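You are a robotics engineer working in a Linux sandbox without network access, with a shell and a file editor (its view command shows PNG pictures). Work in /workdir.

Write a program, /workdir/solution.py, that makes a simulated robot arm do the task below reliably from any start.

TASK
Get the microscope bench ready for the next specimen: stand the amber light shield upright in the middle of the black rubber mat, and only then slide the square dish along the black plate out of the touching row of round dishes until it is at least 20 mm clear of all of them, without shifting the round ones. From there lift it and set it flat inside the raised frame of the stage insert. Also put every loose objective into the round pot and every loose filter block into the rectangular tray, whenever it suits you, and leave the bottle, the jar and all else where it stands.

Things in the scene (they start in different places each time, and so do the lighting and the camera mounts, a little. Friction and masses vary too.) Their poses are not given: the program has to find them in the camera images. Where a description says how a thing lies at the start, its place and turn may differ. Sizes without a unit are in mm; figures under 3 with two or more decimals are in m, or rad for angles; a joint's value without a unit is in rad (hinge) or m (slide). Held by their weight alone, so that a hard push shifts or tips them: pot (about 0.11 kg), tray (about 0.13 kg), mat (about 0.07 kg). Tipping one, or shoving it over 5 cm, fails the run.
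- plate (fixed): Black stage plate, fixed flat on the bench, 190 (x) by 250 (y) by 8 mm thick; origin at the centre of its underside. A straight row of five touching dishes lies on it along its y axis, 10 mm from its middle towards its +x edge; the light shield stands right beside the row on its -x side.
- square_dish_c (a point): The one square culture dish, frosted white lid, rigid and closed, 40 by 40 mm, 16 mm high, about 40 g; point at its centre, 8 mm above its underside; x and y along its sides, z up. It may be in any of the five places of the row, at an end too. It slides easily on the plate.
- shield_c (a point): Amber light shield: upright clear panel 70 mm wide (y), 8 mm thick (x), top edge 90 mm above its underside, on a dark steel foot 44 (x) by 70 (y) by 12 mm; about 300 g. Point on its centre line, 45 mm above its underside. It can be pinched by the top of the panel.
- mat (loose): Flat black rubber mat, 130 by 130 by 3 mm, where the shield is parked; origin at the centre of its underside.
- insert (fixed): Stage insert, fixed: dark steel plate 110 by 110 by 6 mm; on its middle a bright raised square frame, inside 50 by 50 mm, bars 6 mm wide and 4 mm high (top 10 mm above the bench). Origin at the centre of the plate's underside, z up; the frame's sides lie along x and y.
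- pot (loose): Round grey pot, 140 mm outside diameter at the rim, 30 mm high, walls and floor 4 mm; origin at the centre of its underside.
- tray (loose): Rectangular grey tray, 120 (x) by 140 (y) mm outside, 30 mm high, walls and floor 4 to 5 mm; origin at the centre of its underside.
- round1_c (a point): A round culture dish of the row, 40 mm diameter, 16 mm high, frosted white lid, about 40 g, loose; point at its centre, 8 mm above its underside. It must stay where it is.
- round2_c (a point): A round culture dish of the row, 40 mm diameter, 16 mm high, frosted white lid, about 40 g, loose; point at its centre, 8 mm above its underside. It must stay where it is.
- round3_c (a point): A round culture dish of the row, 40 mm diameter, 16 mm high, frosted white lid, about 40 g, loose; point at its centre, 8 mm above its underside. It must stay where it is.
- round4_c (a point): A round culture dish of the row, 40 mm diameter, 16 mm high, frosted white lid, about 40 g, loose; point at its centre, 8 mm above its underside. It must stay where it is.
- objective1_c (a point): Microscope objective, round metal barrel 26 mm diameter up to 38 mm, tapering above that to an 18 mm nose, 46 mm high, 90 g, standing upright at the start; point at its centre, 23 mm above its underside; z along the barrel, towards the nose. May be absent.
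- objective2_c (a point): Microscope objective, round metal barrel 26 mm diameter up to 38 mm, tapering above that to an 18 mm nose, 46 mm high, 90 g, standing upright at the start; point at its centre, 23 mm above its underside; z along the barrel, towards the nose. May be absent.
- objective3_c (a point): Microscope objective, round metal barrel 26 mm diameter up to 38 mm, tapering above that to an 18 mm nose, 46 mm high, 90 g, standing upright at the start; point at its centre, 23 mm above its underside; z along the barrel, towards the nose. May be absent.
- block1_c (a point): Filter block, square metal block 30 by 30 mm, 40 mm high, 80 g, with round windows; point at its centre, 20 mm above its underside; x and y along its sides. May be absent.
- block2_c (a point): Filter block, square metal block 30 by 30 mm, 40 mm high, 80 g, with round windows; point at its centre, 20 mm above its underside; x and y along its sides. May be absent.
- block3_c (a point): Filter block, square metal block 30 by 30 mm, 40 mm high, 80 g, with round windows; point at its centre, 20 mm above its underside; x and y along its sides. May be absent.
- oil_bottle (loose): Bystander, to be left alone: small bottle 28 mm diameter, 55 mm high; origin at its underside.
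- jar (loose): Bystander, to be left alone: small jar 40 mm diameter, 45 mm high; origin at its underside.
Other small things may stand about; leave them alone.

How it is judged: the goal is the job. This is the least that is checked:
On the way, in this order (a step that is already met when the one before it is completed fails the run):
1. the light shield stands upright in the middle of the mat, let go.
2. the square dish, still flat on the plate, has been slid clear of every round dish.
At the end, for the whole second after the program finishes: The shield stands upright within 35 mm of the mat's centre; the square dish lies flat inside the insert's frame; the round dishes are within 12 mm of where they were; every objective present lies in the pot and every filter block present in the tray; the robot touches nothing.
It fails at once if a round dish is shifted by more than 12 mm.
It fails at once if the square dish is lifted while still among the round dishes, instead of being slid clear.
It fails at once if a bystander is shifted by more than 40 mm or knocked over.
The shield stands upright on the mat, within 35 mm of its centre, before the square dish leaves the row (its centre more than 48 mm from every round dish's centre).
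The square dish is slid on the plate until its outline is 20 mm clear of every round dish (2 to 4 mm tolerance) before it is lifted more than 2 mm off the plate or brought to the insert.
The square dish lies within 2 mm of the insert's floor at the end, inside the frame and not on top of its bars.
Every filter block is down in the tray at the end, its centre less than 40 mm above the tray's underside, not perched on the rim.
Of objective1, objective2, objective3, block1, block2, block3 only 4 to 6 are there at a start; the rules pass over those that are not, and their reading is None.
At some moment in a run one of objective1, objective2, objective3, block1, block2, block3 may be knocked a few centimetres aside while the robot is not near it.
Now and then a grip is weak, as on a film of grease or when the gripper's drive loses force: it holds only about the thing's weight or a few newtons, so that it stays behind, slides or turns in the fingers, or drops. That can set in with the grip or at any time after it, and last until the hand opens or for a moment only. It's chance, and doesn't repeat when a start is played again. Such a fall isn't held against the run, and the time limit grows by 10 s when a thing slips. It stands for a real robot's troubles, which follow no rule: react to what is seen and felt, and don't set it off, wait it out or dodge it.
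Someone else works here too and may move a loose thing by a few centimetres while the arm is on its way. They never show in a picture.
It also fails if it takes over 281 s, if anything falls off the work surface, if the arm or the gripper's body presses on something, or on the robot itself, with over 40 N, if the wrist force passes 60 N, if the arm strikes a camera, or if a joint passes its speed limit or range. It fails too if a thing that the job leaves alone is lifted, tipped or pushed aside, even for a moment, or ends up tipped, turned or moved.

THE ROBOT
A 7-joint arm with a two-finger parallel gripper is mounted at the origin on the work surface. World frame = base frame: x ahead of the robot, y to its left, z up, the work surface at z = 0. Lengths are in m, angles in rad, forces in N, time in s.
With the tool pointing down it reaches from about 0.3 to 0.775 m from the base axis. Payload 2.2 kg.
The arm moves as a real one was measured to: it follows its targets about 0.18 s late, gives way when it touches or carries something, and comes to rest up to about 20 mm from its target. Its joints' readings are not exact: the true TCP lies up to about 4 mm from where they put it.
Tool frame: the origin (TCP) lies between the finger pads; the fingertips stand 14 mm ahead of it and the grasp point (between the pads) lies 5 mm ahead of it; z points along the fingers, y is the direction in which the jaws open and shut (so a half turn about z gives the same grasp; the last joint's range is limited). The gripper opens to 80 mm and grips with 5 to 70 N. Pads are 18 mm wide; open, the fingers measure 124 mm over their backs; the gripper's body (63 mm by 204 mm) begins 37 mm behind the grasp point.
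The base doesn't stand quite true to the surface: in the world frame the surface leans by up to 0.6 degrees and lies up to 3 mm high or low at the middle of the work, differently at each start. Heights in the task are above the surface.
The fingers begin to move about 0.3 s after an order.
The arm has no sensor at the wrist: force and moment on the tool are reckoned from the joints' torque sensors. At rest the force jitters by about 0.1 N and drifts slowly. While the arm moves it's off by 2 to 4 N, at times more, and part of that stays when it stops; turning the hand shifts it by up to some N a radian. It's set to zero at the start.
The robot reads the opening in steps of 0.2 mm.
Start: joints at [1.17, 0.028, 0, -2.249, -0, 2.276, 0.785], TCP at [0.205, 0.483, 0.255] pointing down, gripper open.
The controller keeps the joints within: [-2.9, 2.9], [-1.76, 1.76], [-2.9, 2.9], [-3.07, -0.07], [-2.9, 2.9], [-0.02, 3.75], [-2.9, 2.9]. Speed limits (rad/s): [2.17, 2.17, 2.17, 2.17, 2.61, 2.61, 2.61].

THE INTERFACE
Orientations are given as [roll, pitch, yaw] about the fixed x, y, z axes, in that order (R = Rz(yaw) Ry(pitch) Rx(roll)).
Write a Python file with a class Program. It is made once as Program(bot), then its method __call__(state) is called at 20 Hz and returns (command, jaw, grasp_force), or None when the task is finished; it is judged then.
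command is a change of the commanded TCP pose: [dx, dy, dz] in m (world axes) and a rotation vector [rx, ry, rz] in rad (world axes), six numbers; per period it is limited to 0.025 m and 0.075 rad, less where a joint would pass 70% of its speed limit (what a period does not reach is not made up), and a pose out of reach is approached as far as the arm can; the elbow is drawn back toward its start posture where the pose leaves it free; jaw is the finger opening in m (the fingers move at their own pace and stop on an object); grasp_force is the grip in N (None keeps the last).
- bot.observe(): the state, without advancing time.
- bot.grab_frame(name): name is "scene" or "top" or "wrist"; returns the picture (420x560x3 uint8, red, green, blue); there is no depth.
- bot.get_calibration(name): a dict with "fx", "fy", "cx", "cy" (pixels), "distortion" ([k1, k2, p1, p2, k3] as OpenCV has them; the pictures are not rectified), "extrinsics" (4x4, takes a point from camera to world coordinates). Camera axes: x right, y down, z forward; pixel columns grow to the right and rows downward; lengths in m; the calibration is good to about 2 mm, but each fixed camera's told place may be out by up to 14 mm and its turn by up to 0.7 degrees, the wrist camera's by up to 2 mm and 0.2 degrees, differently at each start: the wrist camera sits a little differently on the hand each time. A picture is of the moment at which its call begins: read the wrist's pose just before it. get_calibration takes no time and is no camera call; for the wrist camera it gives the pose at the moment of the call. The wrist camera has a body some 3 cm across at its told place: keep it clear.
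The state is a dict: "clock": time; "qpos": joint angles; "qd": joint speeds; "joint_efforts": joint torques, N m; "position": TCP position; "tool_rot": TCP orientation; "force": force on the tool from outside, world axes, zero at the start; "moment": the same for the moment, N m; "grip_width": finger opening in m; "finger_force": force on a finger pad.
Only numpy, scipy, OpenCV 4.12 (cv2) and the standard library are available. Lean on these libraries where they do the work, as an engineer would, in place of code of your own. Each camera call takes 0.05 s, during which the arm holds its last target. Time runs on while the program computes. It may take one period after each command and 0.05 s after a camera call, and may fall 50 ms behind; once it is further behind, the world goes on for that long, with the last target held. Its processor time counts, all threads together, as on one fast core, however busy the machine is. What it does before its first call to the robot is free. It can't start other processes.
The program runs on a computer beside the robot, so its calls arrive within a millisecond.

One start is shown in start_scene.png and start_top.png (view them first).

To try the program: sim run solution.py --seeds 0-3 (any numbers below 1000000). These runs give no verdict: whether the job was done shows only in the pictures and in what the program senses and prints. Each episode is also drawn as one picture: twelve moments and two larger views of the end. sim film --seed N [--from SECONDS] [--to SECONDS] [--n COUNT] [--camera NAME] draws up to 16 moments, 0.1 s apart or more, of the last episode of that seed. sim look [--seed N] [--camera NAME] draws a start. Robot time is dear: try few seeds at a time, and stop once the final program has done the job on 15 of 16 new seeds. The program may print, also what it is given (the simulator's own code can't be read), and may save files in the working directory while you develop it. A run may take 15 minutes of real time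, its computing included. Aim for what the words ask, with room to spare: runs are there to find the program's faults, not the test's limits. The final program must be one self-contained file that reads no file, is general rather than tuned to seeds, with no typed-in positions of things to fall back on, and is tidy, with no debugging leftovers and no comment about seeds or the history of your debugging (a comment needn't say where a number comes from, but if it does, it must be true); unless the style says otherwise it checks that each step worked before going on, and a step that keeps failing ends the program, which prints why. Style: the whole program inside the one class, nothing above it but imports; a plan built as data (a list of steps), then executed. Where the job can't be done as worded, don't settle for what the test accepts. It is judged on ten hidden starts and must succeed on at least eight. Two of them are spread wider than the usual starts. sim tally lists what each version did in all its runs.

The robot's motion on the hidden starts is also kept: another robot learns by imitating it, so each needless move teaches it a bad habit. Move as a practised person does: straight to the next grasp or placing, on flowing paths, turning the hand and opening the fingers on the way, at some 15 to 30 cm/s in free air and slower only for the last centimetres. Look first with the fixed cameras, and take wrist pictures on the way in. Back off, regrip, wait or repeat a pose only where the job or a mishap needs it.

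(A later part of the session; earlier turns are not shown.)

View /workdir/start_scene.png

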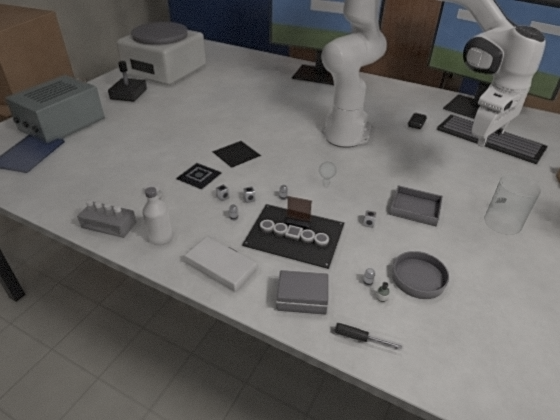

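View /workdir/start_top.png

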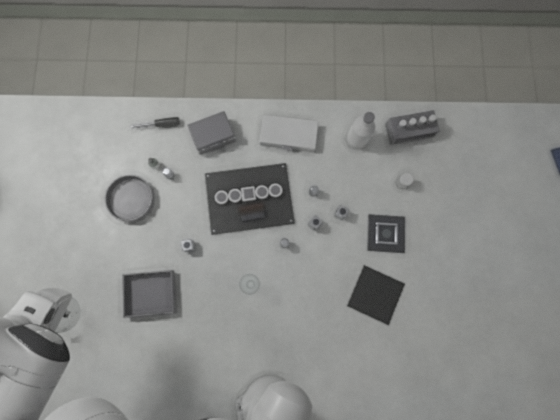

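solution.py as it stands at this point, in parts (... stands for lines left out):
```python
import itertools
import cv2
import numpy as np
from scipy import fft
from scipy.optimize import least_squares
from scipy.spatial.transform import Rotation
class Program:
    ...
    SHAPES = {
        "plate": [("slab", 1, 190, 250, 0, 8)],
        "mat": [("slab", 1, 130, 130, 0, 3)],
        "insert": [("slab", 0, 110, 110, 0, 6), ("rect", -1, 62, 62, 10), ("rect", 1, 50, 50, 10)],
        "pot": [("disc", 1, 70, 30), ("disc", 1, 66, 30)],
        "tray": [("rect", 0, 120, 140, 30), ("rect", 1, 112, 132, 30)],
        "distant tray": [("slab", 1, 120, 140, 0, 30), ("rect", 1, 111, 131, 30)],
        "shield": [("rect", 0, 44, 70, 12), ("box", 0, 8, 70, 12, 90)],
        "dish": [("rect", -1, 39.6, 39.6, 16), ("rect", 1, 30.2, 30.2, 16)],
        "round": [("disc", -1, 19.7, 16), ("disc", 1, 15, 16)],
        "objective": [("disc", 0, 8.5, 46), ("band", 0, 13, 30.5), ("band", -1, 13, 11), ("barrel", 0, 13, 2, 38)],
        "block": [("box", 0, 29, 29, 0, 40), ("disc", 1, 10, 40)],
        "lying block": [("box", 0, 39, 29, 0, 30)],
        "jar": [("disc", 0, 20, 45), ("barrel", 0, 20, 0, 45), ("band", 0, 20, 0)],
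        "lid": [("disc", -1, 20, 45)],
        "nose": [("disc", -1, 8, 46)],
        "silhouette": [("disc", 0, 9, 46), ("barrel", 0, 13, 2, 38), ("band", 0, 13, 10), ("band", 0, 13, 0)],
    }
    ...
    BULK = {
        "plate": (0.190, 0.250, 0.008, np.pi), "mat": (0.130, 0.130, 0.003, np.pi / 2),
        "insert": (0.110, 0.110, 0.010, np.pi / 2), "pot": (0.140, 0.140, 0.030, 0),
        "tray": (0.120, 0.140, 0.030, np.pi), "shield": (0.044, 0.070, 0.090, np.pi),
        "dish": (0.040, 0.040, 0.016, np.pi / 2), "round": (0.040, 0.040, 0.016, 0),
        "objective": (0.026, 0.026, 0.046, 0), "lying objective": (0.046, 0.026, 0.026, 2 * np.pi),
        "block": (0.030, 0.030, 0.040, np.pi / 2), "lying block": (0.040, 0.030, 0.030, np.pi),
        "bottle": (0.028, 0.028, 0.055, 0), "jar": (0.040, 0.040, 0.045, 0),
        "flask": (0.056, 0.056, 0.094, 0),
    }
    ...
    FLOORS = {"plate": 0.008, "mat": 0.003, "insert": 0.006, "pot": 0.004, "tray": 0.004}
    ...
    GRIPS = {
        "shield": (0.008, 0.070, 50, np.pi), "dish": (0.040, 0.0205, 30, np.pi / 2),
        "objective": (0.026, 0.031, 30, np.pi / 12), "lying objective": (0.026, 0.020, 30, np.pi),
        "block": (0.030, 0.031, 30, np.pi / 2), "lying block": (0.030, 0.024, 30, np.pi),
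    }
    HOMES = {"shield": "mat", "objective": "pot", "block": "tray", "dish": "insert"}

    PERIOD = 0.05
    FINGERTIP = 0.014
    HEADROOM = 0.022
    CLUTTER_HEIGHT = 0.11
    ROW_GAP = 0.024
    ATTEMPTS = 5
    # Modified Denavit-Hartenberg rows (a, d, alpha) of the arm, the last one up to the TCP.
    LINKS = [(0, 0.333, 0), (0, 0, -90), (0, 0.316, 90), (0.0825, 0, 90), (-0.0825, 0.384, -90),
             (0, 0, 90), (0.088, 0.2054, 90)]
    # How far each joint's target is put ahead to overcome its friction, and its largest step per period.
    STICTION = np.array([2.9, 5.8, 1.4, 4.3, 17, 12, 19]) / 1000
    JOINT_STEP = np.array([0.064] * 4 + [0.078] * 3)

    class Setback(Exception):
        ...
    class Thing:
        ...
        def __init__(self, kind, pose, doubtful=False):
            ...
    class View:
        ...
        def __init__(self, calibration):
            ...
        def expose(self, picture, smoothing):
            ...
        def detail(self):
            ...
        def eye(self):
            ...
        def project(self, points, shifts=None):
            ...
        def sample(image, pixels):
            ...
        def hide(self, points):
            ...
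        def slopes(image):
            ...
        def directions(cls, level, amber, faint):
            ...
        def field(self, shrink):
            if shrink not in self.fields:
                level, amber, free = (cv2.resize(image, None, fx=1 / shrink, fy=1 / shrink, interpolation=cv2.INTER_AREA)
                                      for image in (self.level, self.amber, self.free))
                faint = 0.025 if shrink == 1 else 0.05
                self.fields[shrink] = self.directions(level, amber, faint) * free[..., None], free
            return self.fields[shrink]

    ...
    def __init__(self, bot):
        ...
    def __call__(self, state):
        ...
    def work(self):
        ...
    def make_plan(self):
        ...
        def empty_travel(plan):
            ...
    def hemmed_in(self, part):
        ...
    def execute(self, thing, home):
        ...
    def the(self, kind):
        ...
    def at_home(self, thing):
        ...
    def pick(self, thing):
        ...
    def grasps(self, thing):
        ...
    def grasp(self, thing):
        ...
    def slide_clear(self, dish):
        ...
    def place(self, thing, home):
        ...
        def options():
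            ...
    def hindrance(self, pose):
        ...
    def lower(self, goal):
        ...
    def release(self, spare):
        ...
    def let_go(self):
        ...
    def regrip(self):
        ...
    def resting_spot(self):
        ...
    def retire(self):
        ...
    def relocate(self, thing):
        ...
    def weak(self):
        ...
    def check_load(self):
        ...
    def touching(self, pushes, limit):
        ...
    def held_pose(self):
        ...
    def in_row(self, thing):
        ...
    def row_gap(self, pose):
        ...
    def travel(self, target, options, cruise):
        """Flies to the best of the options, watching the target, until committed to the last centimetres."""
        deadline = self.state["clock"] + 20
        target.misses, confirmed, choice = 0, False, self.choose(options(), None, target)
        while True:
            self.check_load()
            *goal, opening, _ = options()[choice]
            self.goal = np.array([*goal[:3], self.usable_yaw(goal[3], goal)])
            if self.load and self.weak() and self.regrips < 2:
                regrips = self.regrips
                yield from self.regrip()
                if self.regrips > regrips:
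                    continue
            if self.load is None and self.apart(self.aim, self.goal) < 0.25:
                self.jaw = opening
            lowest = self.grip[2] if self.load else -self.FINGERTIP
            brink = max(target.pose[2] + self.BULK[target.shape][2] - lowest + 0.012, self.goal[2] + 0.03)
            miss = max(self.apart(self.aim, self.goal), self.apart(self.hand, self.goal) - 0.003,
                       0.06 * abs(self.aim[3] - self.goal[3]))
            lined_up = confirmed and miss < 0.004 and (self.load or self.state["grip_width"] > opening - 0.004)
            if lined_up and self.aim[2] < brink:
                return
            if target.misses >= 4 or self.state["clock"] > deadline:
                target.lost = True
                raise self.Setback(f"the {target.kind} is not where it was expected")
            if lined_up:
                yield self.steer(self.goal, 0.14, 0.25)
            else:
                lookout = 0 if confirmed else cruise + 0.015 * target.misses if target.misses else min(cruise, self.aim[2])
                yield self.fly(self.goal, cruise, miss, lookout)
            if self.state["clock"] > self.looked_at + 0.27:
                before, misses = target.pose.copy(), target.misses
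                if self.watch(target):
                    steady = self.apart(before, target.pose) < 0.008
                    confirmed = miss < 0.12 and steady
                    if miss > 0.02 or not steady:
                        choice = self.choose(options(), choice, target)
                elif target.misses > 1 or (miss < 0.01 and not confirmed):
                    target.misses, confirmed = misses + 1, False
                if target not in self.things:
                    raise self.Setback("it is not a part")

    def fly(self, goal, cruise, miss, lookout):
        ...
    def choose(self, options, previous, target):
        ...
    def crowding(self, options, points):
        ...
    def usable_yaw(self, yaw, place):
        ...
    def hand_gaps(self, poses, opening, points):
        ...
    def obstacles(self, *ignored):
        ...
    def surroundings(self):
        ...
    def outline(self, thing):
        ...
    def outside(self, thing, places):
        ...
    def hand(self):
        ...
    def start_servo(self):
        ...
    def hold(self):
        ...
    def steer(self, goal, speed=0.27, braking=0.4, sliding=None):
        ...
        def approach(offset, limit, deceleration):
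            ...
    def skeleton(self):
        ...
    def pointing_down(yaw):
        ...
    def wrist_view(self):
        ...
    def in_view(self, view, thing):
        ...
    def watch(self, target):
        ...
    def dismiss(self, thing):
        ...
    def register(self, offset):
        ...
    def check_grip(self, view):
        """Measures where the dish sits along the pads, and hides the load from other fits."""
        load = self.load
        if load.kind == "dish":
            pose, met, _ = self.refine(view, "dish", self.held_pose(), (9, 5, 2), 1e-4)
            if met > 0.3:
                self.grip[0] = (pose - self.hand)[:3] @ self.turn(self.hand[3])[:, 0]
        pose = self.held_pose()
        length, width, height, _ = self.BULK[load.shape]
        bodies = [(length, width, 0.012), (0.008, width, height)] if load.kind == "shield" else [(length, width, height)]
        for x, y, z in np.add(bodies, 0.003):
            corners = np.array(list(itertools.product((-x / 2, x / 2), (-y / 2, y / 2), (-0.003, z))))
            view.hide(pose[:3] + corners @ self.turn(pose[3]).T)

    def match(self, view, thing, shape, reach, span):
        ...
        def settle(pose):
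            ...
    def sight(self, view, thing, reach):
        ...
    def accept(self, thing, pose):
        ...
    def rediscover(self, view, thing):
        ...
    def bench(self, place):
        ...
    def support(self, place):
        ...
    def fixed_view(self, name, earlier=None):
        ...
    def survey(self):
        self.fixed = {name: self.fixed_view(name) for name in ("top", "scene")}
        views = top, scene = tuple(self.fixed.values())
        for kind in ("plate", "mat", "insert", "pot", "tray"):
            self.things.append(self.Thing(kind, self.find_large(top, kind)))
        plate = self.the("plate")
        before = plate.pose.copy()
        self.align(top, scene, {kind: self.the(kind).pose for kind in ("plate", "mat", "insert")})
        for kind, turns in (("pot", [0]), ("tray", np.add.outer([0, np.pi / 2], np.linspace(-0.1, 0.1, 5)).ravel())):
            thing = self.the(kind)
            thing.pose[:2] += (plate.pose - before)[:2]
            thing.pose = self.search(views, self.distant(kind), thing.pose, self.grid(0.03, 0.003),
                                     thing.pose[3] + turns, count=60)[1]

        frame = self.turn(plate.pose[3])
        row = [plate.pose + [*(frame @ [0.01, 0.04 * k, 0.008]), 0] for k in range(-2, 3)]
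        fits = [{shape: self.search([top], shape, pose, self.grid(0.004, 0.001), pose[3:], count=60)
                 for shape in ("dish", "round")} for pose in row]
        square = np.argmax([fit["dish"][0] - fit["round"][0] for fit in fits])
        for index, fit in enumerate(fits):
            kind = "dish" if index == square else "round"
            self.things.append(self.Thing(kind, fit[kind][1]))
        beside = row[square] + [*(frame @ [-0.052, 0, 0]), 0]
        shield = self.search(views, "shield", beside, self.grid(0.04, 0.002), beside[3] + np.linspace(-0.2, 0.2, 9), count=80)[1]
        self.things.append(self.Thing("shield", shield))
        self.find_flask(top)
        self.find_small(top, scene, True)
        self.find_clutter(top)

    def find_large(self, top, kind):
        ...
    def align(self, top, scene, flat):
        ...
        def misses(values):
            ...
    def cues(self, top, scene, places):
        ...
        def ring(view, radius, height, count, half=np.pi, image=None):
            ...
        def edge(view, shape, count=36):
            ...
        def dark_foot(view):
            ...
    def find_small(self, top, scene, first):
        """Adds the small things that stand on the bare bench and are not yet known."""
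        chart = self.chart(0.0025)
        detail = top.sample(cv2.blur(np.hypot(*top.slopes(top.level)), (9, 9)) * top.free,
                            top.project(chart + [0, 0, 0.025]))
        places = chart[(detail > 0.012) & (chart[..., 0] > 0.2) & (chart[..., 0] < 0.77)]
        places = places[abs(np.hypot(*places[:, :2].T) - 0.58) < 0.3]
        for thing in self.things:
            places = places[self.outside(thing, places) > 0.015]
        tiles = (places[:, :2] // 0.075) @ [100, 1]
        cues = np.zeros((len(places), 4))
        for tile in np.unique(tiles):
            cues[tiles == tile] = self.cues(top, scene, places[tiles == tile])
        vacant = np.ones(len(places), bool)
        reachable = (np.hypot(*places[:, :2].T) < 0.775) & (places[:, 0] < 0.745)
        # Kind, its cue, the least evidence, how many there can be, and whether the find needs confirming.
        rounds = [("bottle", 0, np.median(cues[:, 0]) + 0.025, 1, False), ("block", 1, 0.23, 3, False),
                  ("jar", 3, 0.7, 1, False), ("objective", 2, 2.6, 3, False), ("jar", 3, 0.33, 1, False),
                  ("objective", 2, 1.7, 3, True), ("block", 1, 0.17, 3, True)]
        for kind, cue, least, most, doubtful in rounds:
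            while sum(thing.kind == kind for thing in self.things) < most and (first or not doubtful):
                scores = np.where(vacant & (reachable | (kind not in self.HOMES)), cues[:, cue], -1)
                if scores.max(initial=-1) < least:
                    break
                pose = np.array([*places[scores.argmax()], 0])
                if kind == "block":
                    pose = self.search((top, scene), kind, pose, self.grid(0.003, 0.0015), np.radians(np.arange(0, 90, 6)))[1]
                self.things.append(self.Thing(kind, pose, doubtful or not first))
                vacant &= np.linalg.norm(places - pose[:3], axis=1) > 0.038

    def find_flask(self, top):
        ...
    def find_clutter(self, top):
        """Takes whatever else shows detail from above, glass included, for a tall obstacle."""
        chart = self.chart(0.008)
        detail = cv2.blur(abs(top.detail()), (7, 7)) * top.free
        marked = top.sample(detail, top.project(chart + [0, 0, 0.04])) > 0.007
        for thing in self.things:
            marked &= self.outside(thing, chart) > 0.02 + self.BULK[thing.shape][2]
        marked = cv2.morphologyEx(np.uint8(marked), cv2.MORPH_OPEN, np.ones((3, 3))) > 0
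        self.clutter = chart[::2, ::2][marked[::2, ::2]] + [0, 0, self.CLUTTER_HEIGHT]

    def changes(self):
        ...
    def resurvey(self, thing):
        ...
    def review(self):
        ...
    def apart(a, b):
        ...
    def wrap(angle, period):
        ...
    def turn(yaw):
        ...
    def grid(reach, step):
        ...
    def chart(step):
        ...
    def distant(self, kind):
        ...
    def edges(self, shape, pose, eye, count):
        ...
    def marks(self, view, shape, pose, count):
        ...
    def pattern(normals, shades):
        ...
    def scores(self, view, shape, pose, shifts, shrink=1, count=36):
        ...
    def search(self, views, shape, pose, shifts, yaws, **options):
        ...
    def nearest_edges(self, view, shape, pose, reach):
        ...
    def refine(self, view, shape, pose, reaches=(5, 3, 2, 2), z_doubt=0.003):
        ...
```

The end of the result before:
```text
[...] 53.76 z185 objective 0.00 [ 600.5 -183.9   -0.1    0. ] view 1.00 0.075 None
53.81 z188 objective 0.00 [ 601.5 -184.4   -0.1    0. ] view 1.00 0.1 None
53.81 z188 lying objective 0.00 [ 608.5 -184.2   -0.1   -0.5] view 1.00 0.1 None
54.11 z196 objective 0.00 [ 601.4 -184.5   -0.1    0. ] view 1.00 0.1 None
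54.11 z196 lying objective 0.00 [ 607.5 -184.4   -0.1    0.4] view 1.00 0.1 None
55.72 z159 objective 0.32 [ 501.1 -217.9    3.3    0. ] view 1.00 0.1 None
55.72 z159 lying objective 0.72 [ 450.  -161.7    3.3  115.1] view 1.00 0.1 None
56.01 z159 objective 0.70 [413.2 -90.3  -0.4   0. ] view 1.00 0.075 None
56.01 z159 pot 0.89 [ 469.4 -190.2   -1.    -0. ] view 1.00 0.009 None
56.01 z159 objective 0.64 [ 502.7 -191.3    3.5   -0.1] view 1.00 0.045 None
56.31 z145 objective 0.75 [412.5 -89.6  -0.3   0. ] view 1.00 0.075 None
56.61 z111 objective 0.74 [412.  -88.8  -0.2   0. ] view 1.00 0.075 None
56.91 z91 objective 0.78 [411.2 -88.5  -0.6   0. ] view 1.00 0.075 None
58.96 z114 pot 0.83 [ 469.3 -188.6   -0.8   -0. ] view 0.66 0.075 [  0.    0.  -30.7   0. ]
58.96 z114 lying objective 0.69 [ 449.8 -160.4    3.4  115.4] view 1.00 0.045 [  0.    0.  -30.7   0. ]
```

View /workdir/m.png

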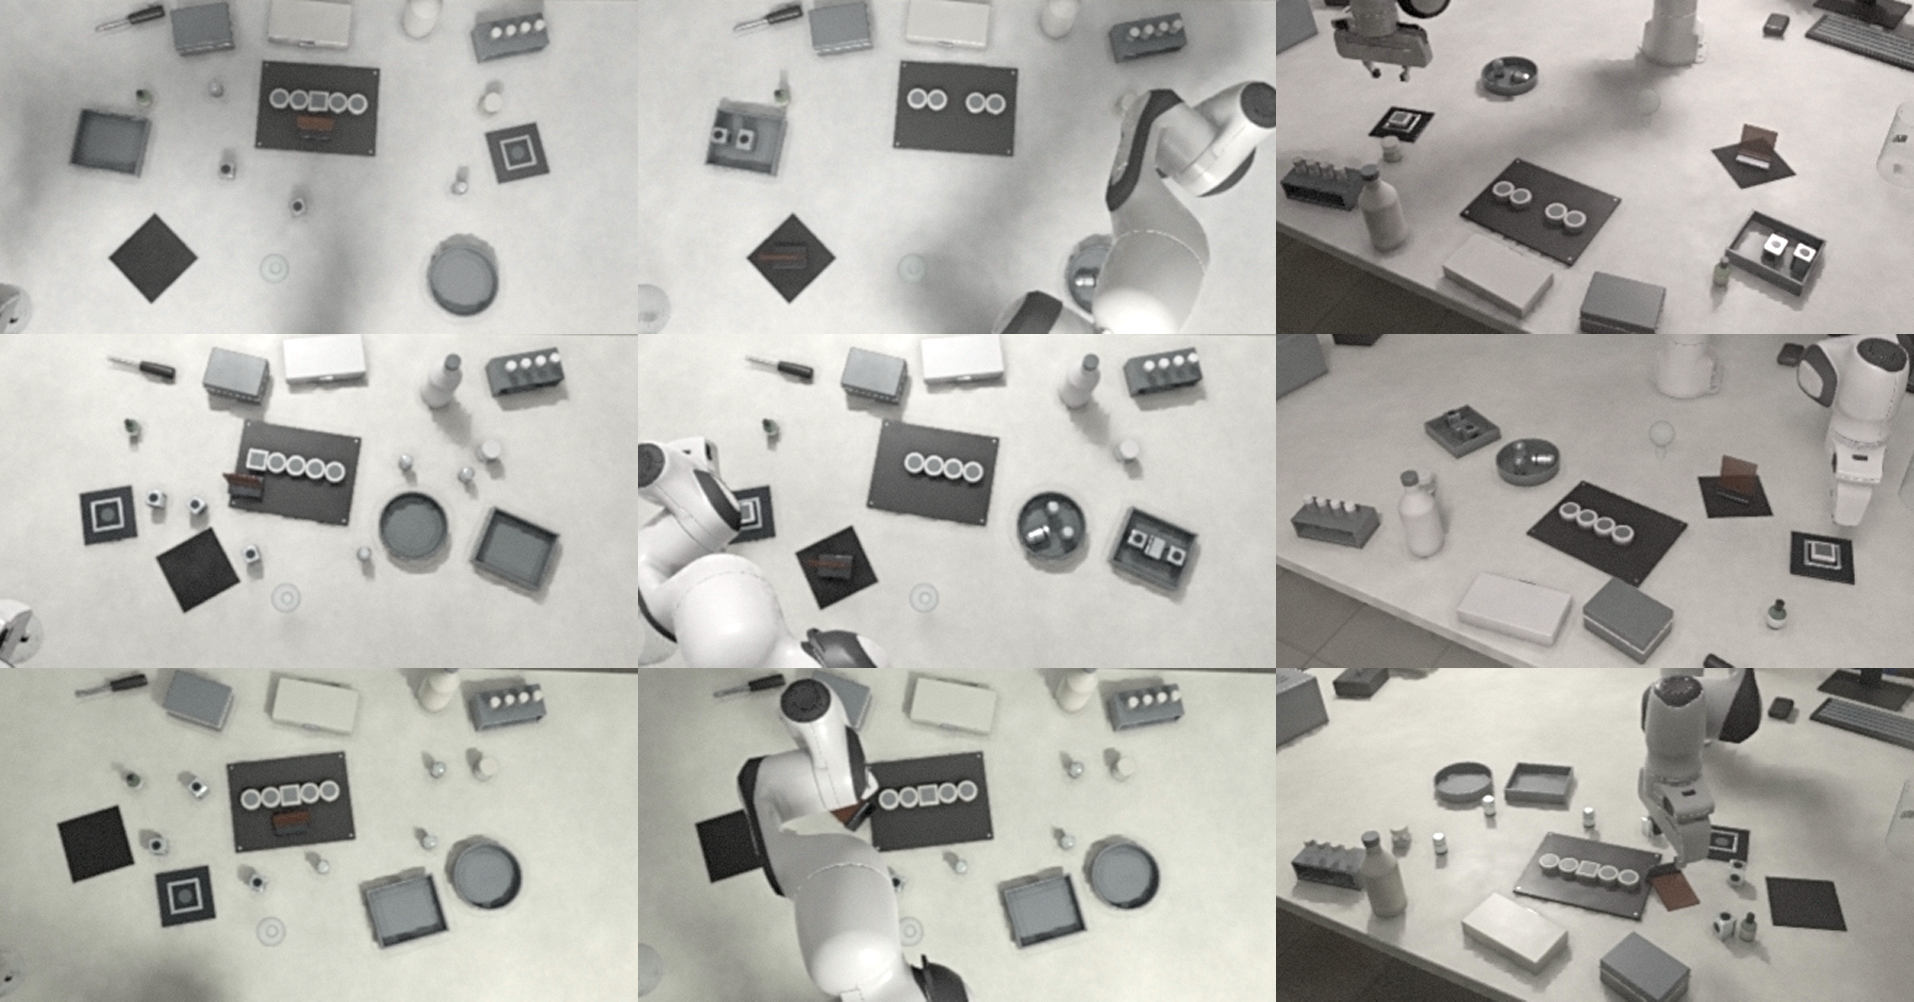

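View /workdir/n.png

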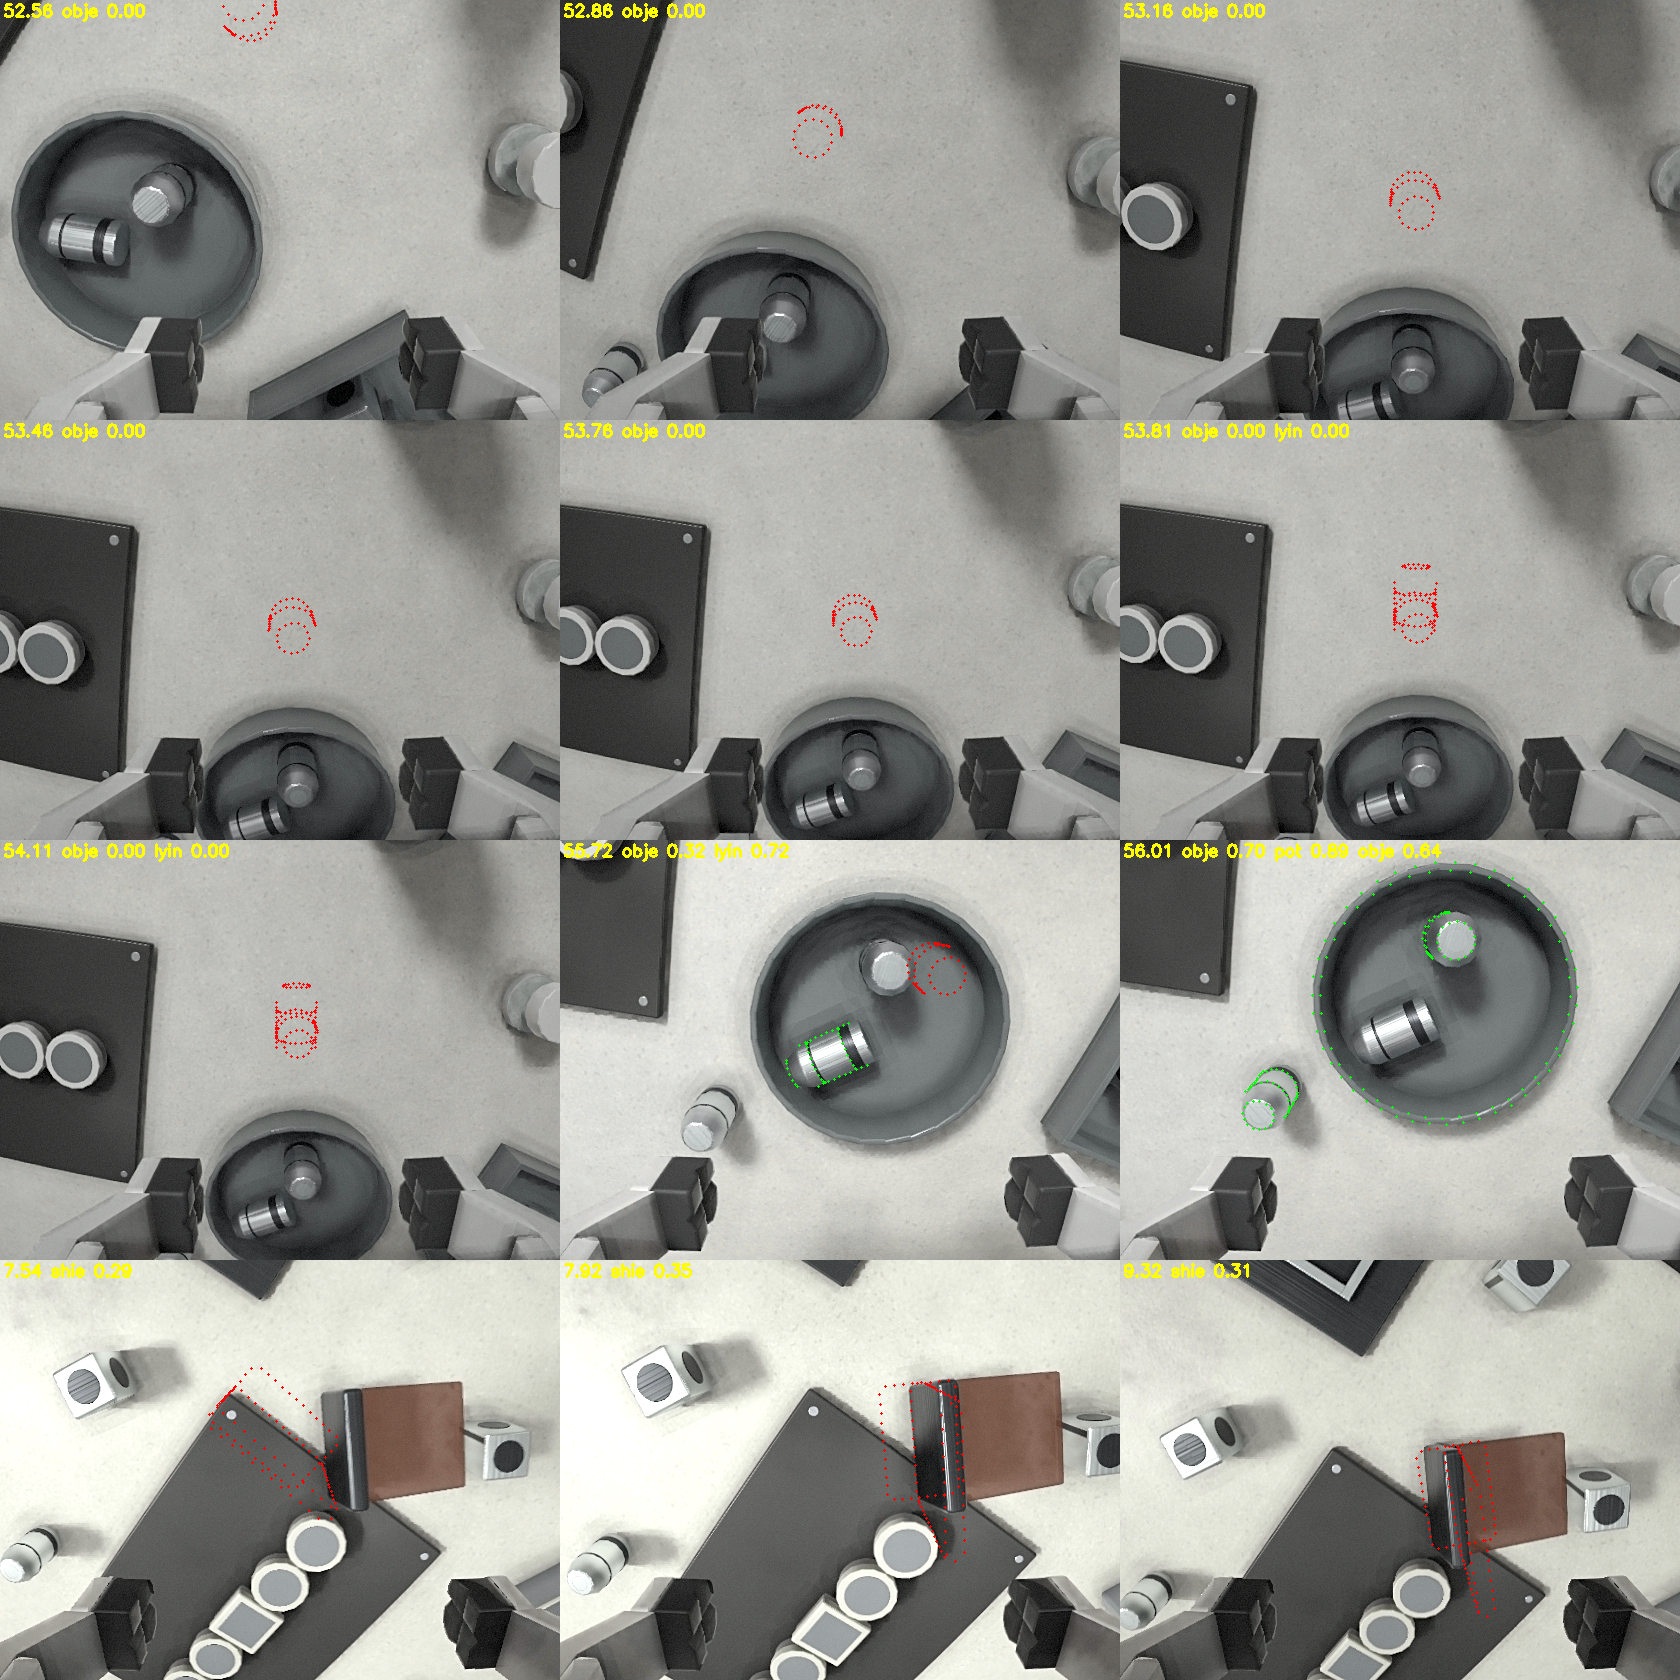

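```bash
cd /workdir && python3 - <<'E'
s=open('solution.py').read()
def rep(a,b,n=1):
    global s
    assert s.count(a)==n,(s.count(a),a)
    s=s.replace(a,b)
rep("CLUTTER_HEIGHT = 0.11","CLUTTER_HEIGHT = 0.16")
rep('''        """Takes whatever else shows detail from above, glass included, for a tall obstacle."""
        chart = self.chart(0.008)
        detail = cv2.blur(abs(top.detail()), (7, 7)) * top.free
''','''        """Takes whatever else shows detail from above, or is hidden by the arm, for a tall obstacle."""
        chart = self.chart(0.008)
        detail = cv2.blur(abs(top.detail()), (7, 7)) + 1 - top.free
''')
rep('''    PERIOD = 0.05
    FINGERTIP = 0.014
    HEADROOM = 0.022
    CLUTTER_HEIGHT = 0.16
    ROW_GAP = 0.024
    ATTEMPTS = 5
''','''    PERIOD = 0.05
    FINGERTIP = 0.014       # below the TCP
    HEADROOM = 0.022        # kept above whatever is flown over
    CLUTTER_HEIGHT = 0.16   # assumed for things that are not recognised
    ROW_GAP = 0.024         # the square dish counts as clear of the round ones from here on
    ATTEMPTS = 5
''')
rep('''                level, amber, free = (cv2.resize(image, None, fx=1 / shrink, fy=1 / shrink, interpolation=cv2.INTER_AREA)
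''','''                scale = 1 / shrink
                level, amber, free = (cv2.resize(image, None, fx=scale, fy=scale, interpolation=cv2.INTER_AREA)
''')
rep('''                lookout = 0 if confirmed else cruise + 0.015 * target.misses if target.misses else min(cruise, self.aim[2])
                yield self.fly(self.goal, cruise, miss, lookout)
''','''                lookout = cruise + 0.015 * target.misses if target.misses else min(cruise, self.aim[2])
                yield self.fly(self.goal, cruise, miss, 0 if confirmed else lookout)
''')
rep('''        shield = self.search(views, "shield", beside, self.grid(0.04, 0.002), beside[3] + np.linspace(-0.2, 0.2, 9), count=80)[1]
''','''        yaws = beside[3] + np.linspace(-0.2, 0.2, 9)
        shield = self.search(views, "shield", beside, self.grid(0.04, 0.002), yaws, count=80)[1]
''')
rep('''                    pose = self.search((top, scene), kind, pose, self.grid(0.003, 0.0015), np.radians(np.arange(0, 90, 6)))[1]
''','''                    yaws = np.radians(np.arange(0, 90, 6))
                    pose = self.search((top, scene), kind, pose, self.grid(0.003, 0.0015), yaws)[1]
''')
rep('''        bodies = [(length, width, 0.012), (0.008, width, height)] if load.kind == "shield" else [(length, width, height)]
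''','''        bodies = [(length, width, height)]
        if load.kind == "shield":
            bodies = [(length, width, 0.012), (0.008, width, height)]
''')
rep('''        rounds = [("bottle"''','''        passes = [("bottle"''')
rep("doubtful in rounds:","doubtful in passes:")
open('solution.py','w').write(s)
E
awk 'length>120{print FILENAME": "FNR": "length}' solution.py; python3 -m pyflakes solution.py 2>&1 | head; OMP_NUM_THREADS=1 python3 off.py 18 36 | cut -c1-60 | head -3; sed -n 140,420p solution.py
```

View /workdir/o0.png

```text
18 1.21 bot0.00 blo0.00 blo0.00 jar0.00 obj0.00 obj0.00 shie
19 1.09 fla0.00 bot0.00 blo0.00 blo0.00 blo0.00 obj0.00 obj0
20 1.11 fla0.00 bot0.00 blo0.00 blo0.00 jar0.00 obj0.00 obj0
            power = xx + yy + faint ** 2
            root = np.sqrt(power)
            return cv2.merge([(xx - yy) / power, 2 * (x * y + u * v) / power, x / root, y / root])

        def field(self, shrink):
            if shrink not in self.fields:
                scale = 1 / shrink
                level, amber, free = (cv2.resize(image, None, fx=scale, fy=scale, interpolation=cv2.INTER_AREA)
                                      for image in (self.level, self.amber, self.free))
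                faint = 0.025 if shrink == 1 else 0.05
                self.fields[shrink] = self.directions(level, amber, faint) * free[..., None], free
            return self.fields[shrink]

    # ---------------------------------------------------------------- the plan

    def __init__(self, bot):
        cv2.setNumThreads(1)
        self.bot = bot
        self.things, self.heights, self.clutter = [], {}, np.zeros((0, 3))
        self.load, self.grip = None, np.zeros(4)
        self.jaw, self.force, self.regrips = 0.08, 30, 0
        self.looked_at, self.sightings = -np.inf, 0
        self.state = None
        self.script = self.work()

    def __call__(self, state):
        self.state = state
        command = next(self.script, None)
        return None if command is None else (command, self.jaw, self.force)

    def work(self):
        try:
            self.survey()
            yield np.zeros(6)
            self.start_servo()
            for _ in range(3):
                plan = self.make_plan()
                if not plan:
                    return
                for thing, home in plan:
                    yield from self.execute(thing, home)
                yield from self.retire()
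                self.review()
            if self.make_plan():
                raise self.Setback("things keep turning up out of place")
        except self.Setback as setback:
            print("Stopped:", setback)

    def make_plan(self):
        """The steps still to do, as (thing, where it goes), in the order with the shortest trips.

        The dish is last, and the shield first but for the parts that it would hem in from the mat.
        """
        steps = [(thing, self.the(self.HOMES[thing.kind])) for thing in self.things
                 if thing.kind in self.HOMES and not self.at_home(thing)]
        shield, dish = ([step for step in steps if step[0].kind == kind] for kind in ("shield", "dish"))
        parts = [step for step in steps if step not in shield + dish]
        early = [step for step in parts if shield and self.hemmed_in(step[0])]
        doubtful = [step for step in parts if step[0].doubtful and step not in early]
        others = [step for step in parts if step not in early + doubtful]

        def empty_travel(plan):
            starts = [self.aim] + [home.pose for _, home in plan]
            return sum(self.apart(start, thing.pose) for start, (thing, _) in zip(starts, plan))

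        return min((early + shield + list(order) + doubtful + dish for order in itertools.permutations(others)),
                   key=empty_travel)

    def hemmed_in(self, part):
        """Whether the part is clearly harder to grasp with the shield on the mat than where it is now."""
        options, shield = np.array(self.grasps(part)), self.the("shield")
        parked = [self.outline(self.Thing("shield", self.the("mat").pose + [0, 0, 0, yaw])) for yaw in (0, np.pi / 2)]
        now, later = ((self.crowding(options, np.vstack([self.obstacles(part, shield), *panels])) + options[:, 5]).min()
                      for panels in ([self.outline(shield)], parked))
        return later > now + 0.004

    def execute(self, thing, home):
        """Carries out one step, and tries again from wherever the thing is after a setback."""
        for _ in range(self.ATTEMPTS):
            try:
                if thing.lost:
                    yield from self.relocate(thing)
                if thing not in self.things or self.at_home(thing):
                    return
                if self.load is None:
                    yield from self.pick(thing)
                    if self.in_row(thing):
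                        yield from self.slide_clear(thing)
                yield from self.place(thing, home)
                return
            except self.Setback as setback:
                reason = f"{thing.kind} to {home.kind}: {setback}"
                print(f"Setback at {self.state['clock']:.1f} s,", reason)
                if home.lost:
                    self.resurvey(home)
        raise self.Setback(f"no success in {self.ATTEMPTS} attempts, {reason}")

    def the(self, kind):
        return next(thing for thing in self.things if thing.kind == kind)

    def at_home(self, thing):
        home = self.the(self.HOMES[thing.kind])
        if thing.lost or thing is self.load:
            return False
        if thing.kind == "shield":
            return self.apart(thing.pose, home.pose) < 0.02
        if thing.kind == "dish":
            corners = self.outline(thing)[:, :2] - home.pose[:2]
            return abs(corners @ self.turn(home.pose[3])[:2, :2]).max() < 0.0255
        return self.outside(home, thing.pose[:2]) < -0.014

    # ---------------------------------------------------------------- the steps

    def pick(self, thing):
        if self.in_row(thing) and not self.at_home(self.the("shield")):
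            raise self.Setback("the shield is not on the mat")
        self.force = self.GRIPS[thing.shape][2]
        yield from self.travel(thing, lambda: self.grasps(thing), 0.15)
        yield from self.grasp(thing)

    def grasps(self, thing):
        """Ways to grasp the thing, as (x, y, z, yaw, opening, drawback).

        Where room is short the fingers open less, and a block may be taken askew.
        """
        width, height, _, step = self.GRIPS[thing.shape]
        if thing.kind == "shield" or self.in_row(thing):
            yaws = [np.pi / 2, -np.pi / 2]
        else:
            yaws = np.arange(0, 2 * np.pi - 0.01, step)
        ways = [(0, 0.028, 0), (0, 0.016, 0.0012)]
        if thing.shape == "block":
            ways += [(-0.3, 0.028, 0.012), (0.3, 0.028, 0.012)]
        return [(*thing.pose[:2], thing.pose[2] + height, thing.pose[3] + yaw + skew, width + spare, drawback)
                for yaw in yaws for skew, spare, drawback in ways]

    def grasp(self, thing):
        """Goes down the last stretch and closes the fingers, timed so that they move on arrival."""
        width, pushes, widths = self.GRIPS[thing.shape][0], [], []
        while not -0.002 < self.hand[2] - self.goal[2] < 0.008 or self.apart(self.hand, self.goal) > 0.004:
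            if self.touching(pushes, 9) or len(pushes) > 60:
                thing.lost = True
                raise self.Setback("the fingers met something on the way down")
            yield self.steer(self.goal, 0.13, 0.2)
        self.jaw = 0.0
        while len(widths) < 9 or (self.weak() and len(widths) < 40 and np.ptp(widths[-4:]) > 0.0005):
            widths.append(self.state["grip_width"])
            yield self.steer(self.goal, 0.13, 0.2) if len(widths) < 8 or widths[-1] > width + 0.006 else self.hold()
        twist, excess = thing.pose[3] - self.hand[3], self.state["grip_width"] - width
        skew = self.wrap(twist, np.pi / 2)
        if not -0.005 < excess < 0.005 + (width * abs(skew) if thing.shape == "block" else 0):
            thing.lost = True
            raise self.Setback(f"the fingers closed to {1000 * self.state['grip_width']:.0f} mm")
        self.load = thing
        self.grip = np.array([0, 0, thing.pose[2] - self.hand[2], twist if excess > 0.003 else twist - skew])

    def slide_clear(self, dish):
        """Draws the gripped dish out of the row, pressing it lightly on the plate.

        Rubbing on a round dish that has others behind it rolls it along, so the line leans to
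        the side with fewer of them.
        """
        across, along, _ = self.turn(self.the("plate").pose[3]).T
        balance = sum(np.sign((dish.pose - thing.pose)[:3] @ along) for thing in self.things if thing.kind == "round")
        away = self.turn(-0.0075 * balance * abs(balance)) @ -across
        length = next(d for d in np.arange(0, 0.12, 0.001) if self.row_gap(self.hand[:3] + d * away) > 0.033)
        self.aim[:2] = start = self.hand[:2]
        end, deadline = self.aim + [*(length * away[:2]), 0, 0], self.state["clock"] + 6
        while self.row_gap(self.hand) < self.ROW_GAP + 0.003:
            if self.state["clock"] > deadline:
                yield from self.let_go()
                raise self.Setback("the dish does not slide")
            self.check_load()
            yield self.steer(end, 0.045 if self.apart(self.hand, start) < 0.02 else 0.08, 0.2, sliding=away)
        self.grip[2] = dish.pose[2] - self.hand[2]
        dish.pose = self.held_pose()

    def place(self, thing, home):
        if home.kind == "pot":
            spots = [(self.turn(angle) @ [0.032, 0, 0], 0) for angle in np.radians(np.arange(0, 360, 30))]
        elif home.kind == "tray":
            spots = [([x, y, 0], 0.1 * (abs(x) - abs(y))) for x in (0, -0.02, 0.02) for y in (-0.04, 0, 0.04)]
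        else:
            spots = [([0, 0, 0], 0)]
        yaws = np.radians(np.arange(0, 360, 90 if home.kind in ("insert", "tray") else 15))
        hindrances = [self.hindrance(home.pose + [0, 0, 0, yaw]) if thing.kind == "shield" else 0 for yaw in yaws]
        opening = self.state["grip_width"] + 0.014

        def options():
            frame = self.turn(home.pose[3])
            floor = home.pose[:3] + [0, 0, self.FLOORS[home.kind]]
            return [(*(floor + frame @ spot - self.turn(yaw) @ self.grip[:3]), yaw, opening, drawback + hindrance)
                    for yaw, hindrance in zip(home.pose[3] + yaws - self.grip[3], hindrances)
                    for spot, drawback in spots]

        self.regrips = 0
        yield from self.travel(home, options, 0.125)
        yield from self.lower(self.goal)
        if home.kind != "mat" and self.hand[2] > self.goal[2] + 0.022:
            home.lost = True
            raise self.Setback("it met something on the way down")
        yield from self.let_go()
        if not self.at_home(thing):
            raise self.Setback("it is not in place after letting go")

    def hindrance(self, pose):
        """How far a shield parked in this pose reaches towards the places where the hand has yet to work."""
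        plate, dish = self.the("plate"), self.the("dish")
        places = [thing.pose for thing in self.things
                  if thing.kind in ("insert", "tray") or (thing.kind == "block" and not self.at_home(thing))]
        places.append(dish.pose[:3] - 0.07 * self.turn(plate.pose[3])[:, 0])
        panel = self.outline(self.Thing("shield", pose))
        return 0.4 * sum(max(0, 0.125 - self.apart(panel.T, place).min()) for place in places)

    def lower(self, goal):
        """Lowers the load until it is felt to rest."""
        below, pushes, waited = goal - [0, 0, 0.008, 0], [], 0
        while not self.touching(pushes, 4) and waited < 6:
            waited += self.aim[2] < below[2] + 0.001
            self.check_load()
            yield self.steer(below, np.clip(0.016 + 3 * (self.aim[2] - goal[2]), 0.025, 0.1), 0.2)

    def release(self, spare):
        """Opens the fingers by `spare`; returns as they begin to move."""
        thing, self.load = self.load, None
        thing.pose = self.held_pose()
        thing.pose[2] = self.support(thing.pose)
        closed = self.state["grip_width"]
        self.jaw = closed + spare
        self.hold()
        rest = self.aim.copy()
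        for _ in range(30):
            yield self.steer(rest)
            if self.state["grip_width"] > closed + 0.0015:
                return
        raise self.Setback("the fingers do not open")

    def let_go(self):
        """Opens the fingers, rises clear of the thing and looks where it stands."""
        thing = self.load
        yield from self.release(0.014)
        top = thing.pose[2] + self.BULK[thing.shape][2] + self.FINGERTIP
        above = np.array([*self.hand[:2], top + 0.06, self.aim[3]])
        for rise in (-0.004, 0.025, 0.05):
            while self.hand[2] < top + rise:
                yield self.steer(above, 0.18)
            if self.sight(self.wrist_view(), thing, 0.02):
                return
        thing.lost = True

    def regrip(self):
        """Answers a grip that has gone weak: sets the load down nearby, if there is room, and grips anew."""
        thing, spot = self.load, self.resting_spot()
        if spot is None:
            return
        while self.apart(self.aim, spot) > 0.004 or self.aim[2] > spot[2] + 0.03:
            self.check_load()
            if not self.weak():
                return
            yield self.steer(spot if self.apart(self.aim, spot) < 0.015 else [*spot[:2], self.aim[2], spot[3]])
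        print(f"Weak grip on the {thing.kind} at {self.state['clock']:.1f} s: gripping it anew")
        self.regrips += 1
        if max(self.hand[2], self.aim[2]) > spot[2] + 0.001:
            yield from self.lower(spot)
        yield from self.release(0.012)
        self.goal = np.array([*self.hand[:2], thing.pose[2] + self.GRIPS[thing.shape][1], self.aim[3]])
        yield from self.grasp(thing)

    def resting_spot(self):
        """A hand pose that puts the load down where it came from or on level, free ground just ahead."""
        if self.apart(self.hand, self.load.pose) < 0.008:
            return np.array([*self.hand[:2], self.load.pose[2] - self.grip[2], self.aim[3]])
        remaining = self.apart(self.aim, self.goal)
        stop = self.velocity[:2] @ self.velocity[:2] / 0.8
        for ahead in np.arange(stop, min(stop + 0.08, remaining - 0.06), 0.01):
            spot = self.aim + (self.goal - self.aim) * [1, 1, 0, 0] * ahead / remaining
            spot[2] = self.support(spot) - self.grip[2]
            gaps, tops = self.hand_gaps(spot[None], self.GRIPS[self.load.shape][0] + 0.012, self.surroundings())
            margin = np.hypot(*self.BULK[self.load.shape][:2]) / 2 + 0.008
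            level = all(abs(self.outside(thing, spot)) > margin if thing.kind in ("plate", "mat")
                        else self.outside(thing, spot) > margin for thing in self.things if thing.kind in self.FLOORS)
```

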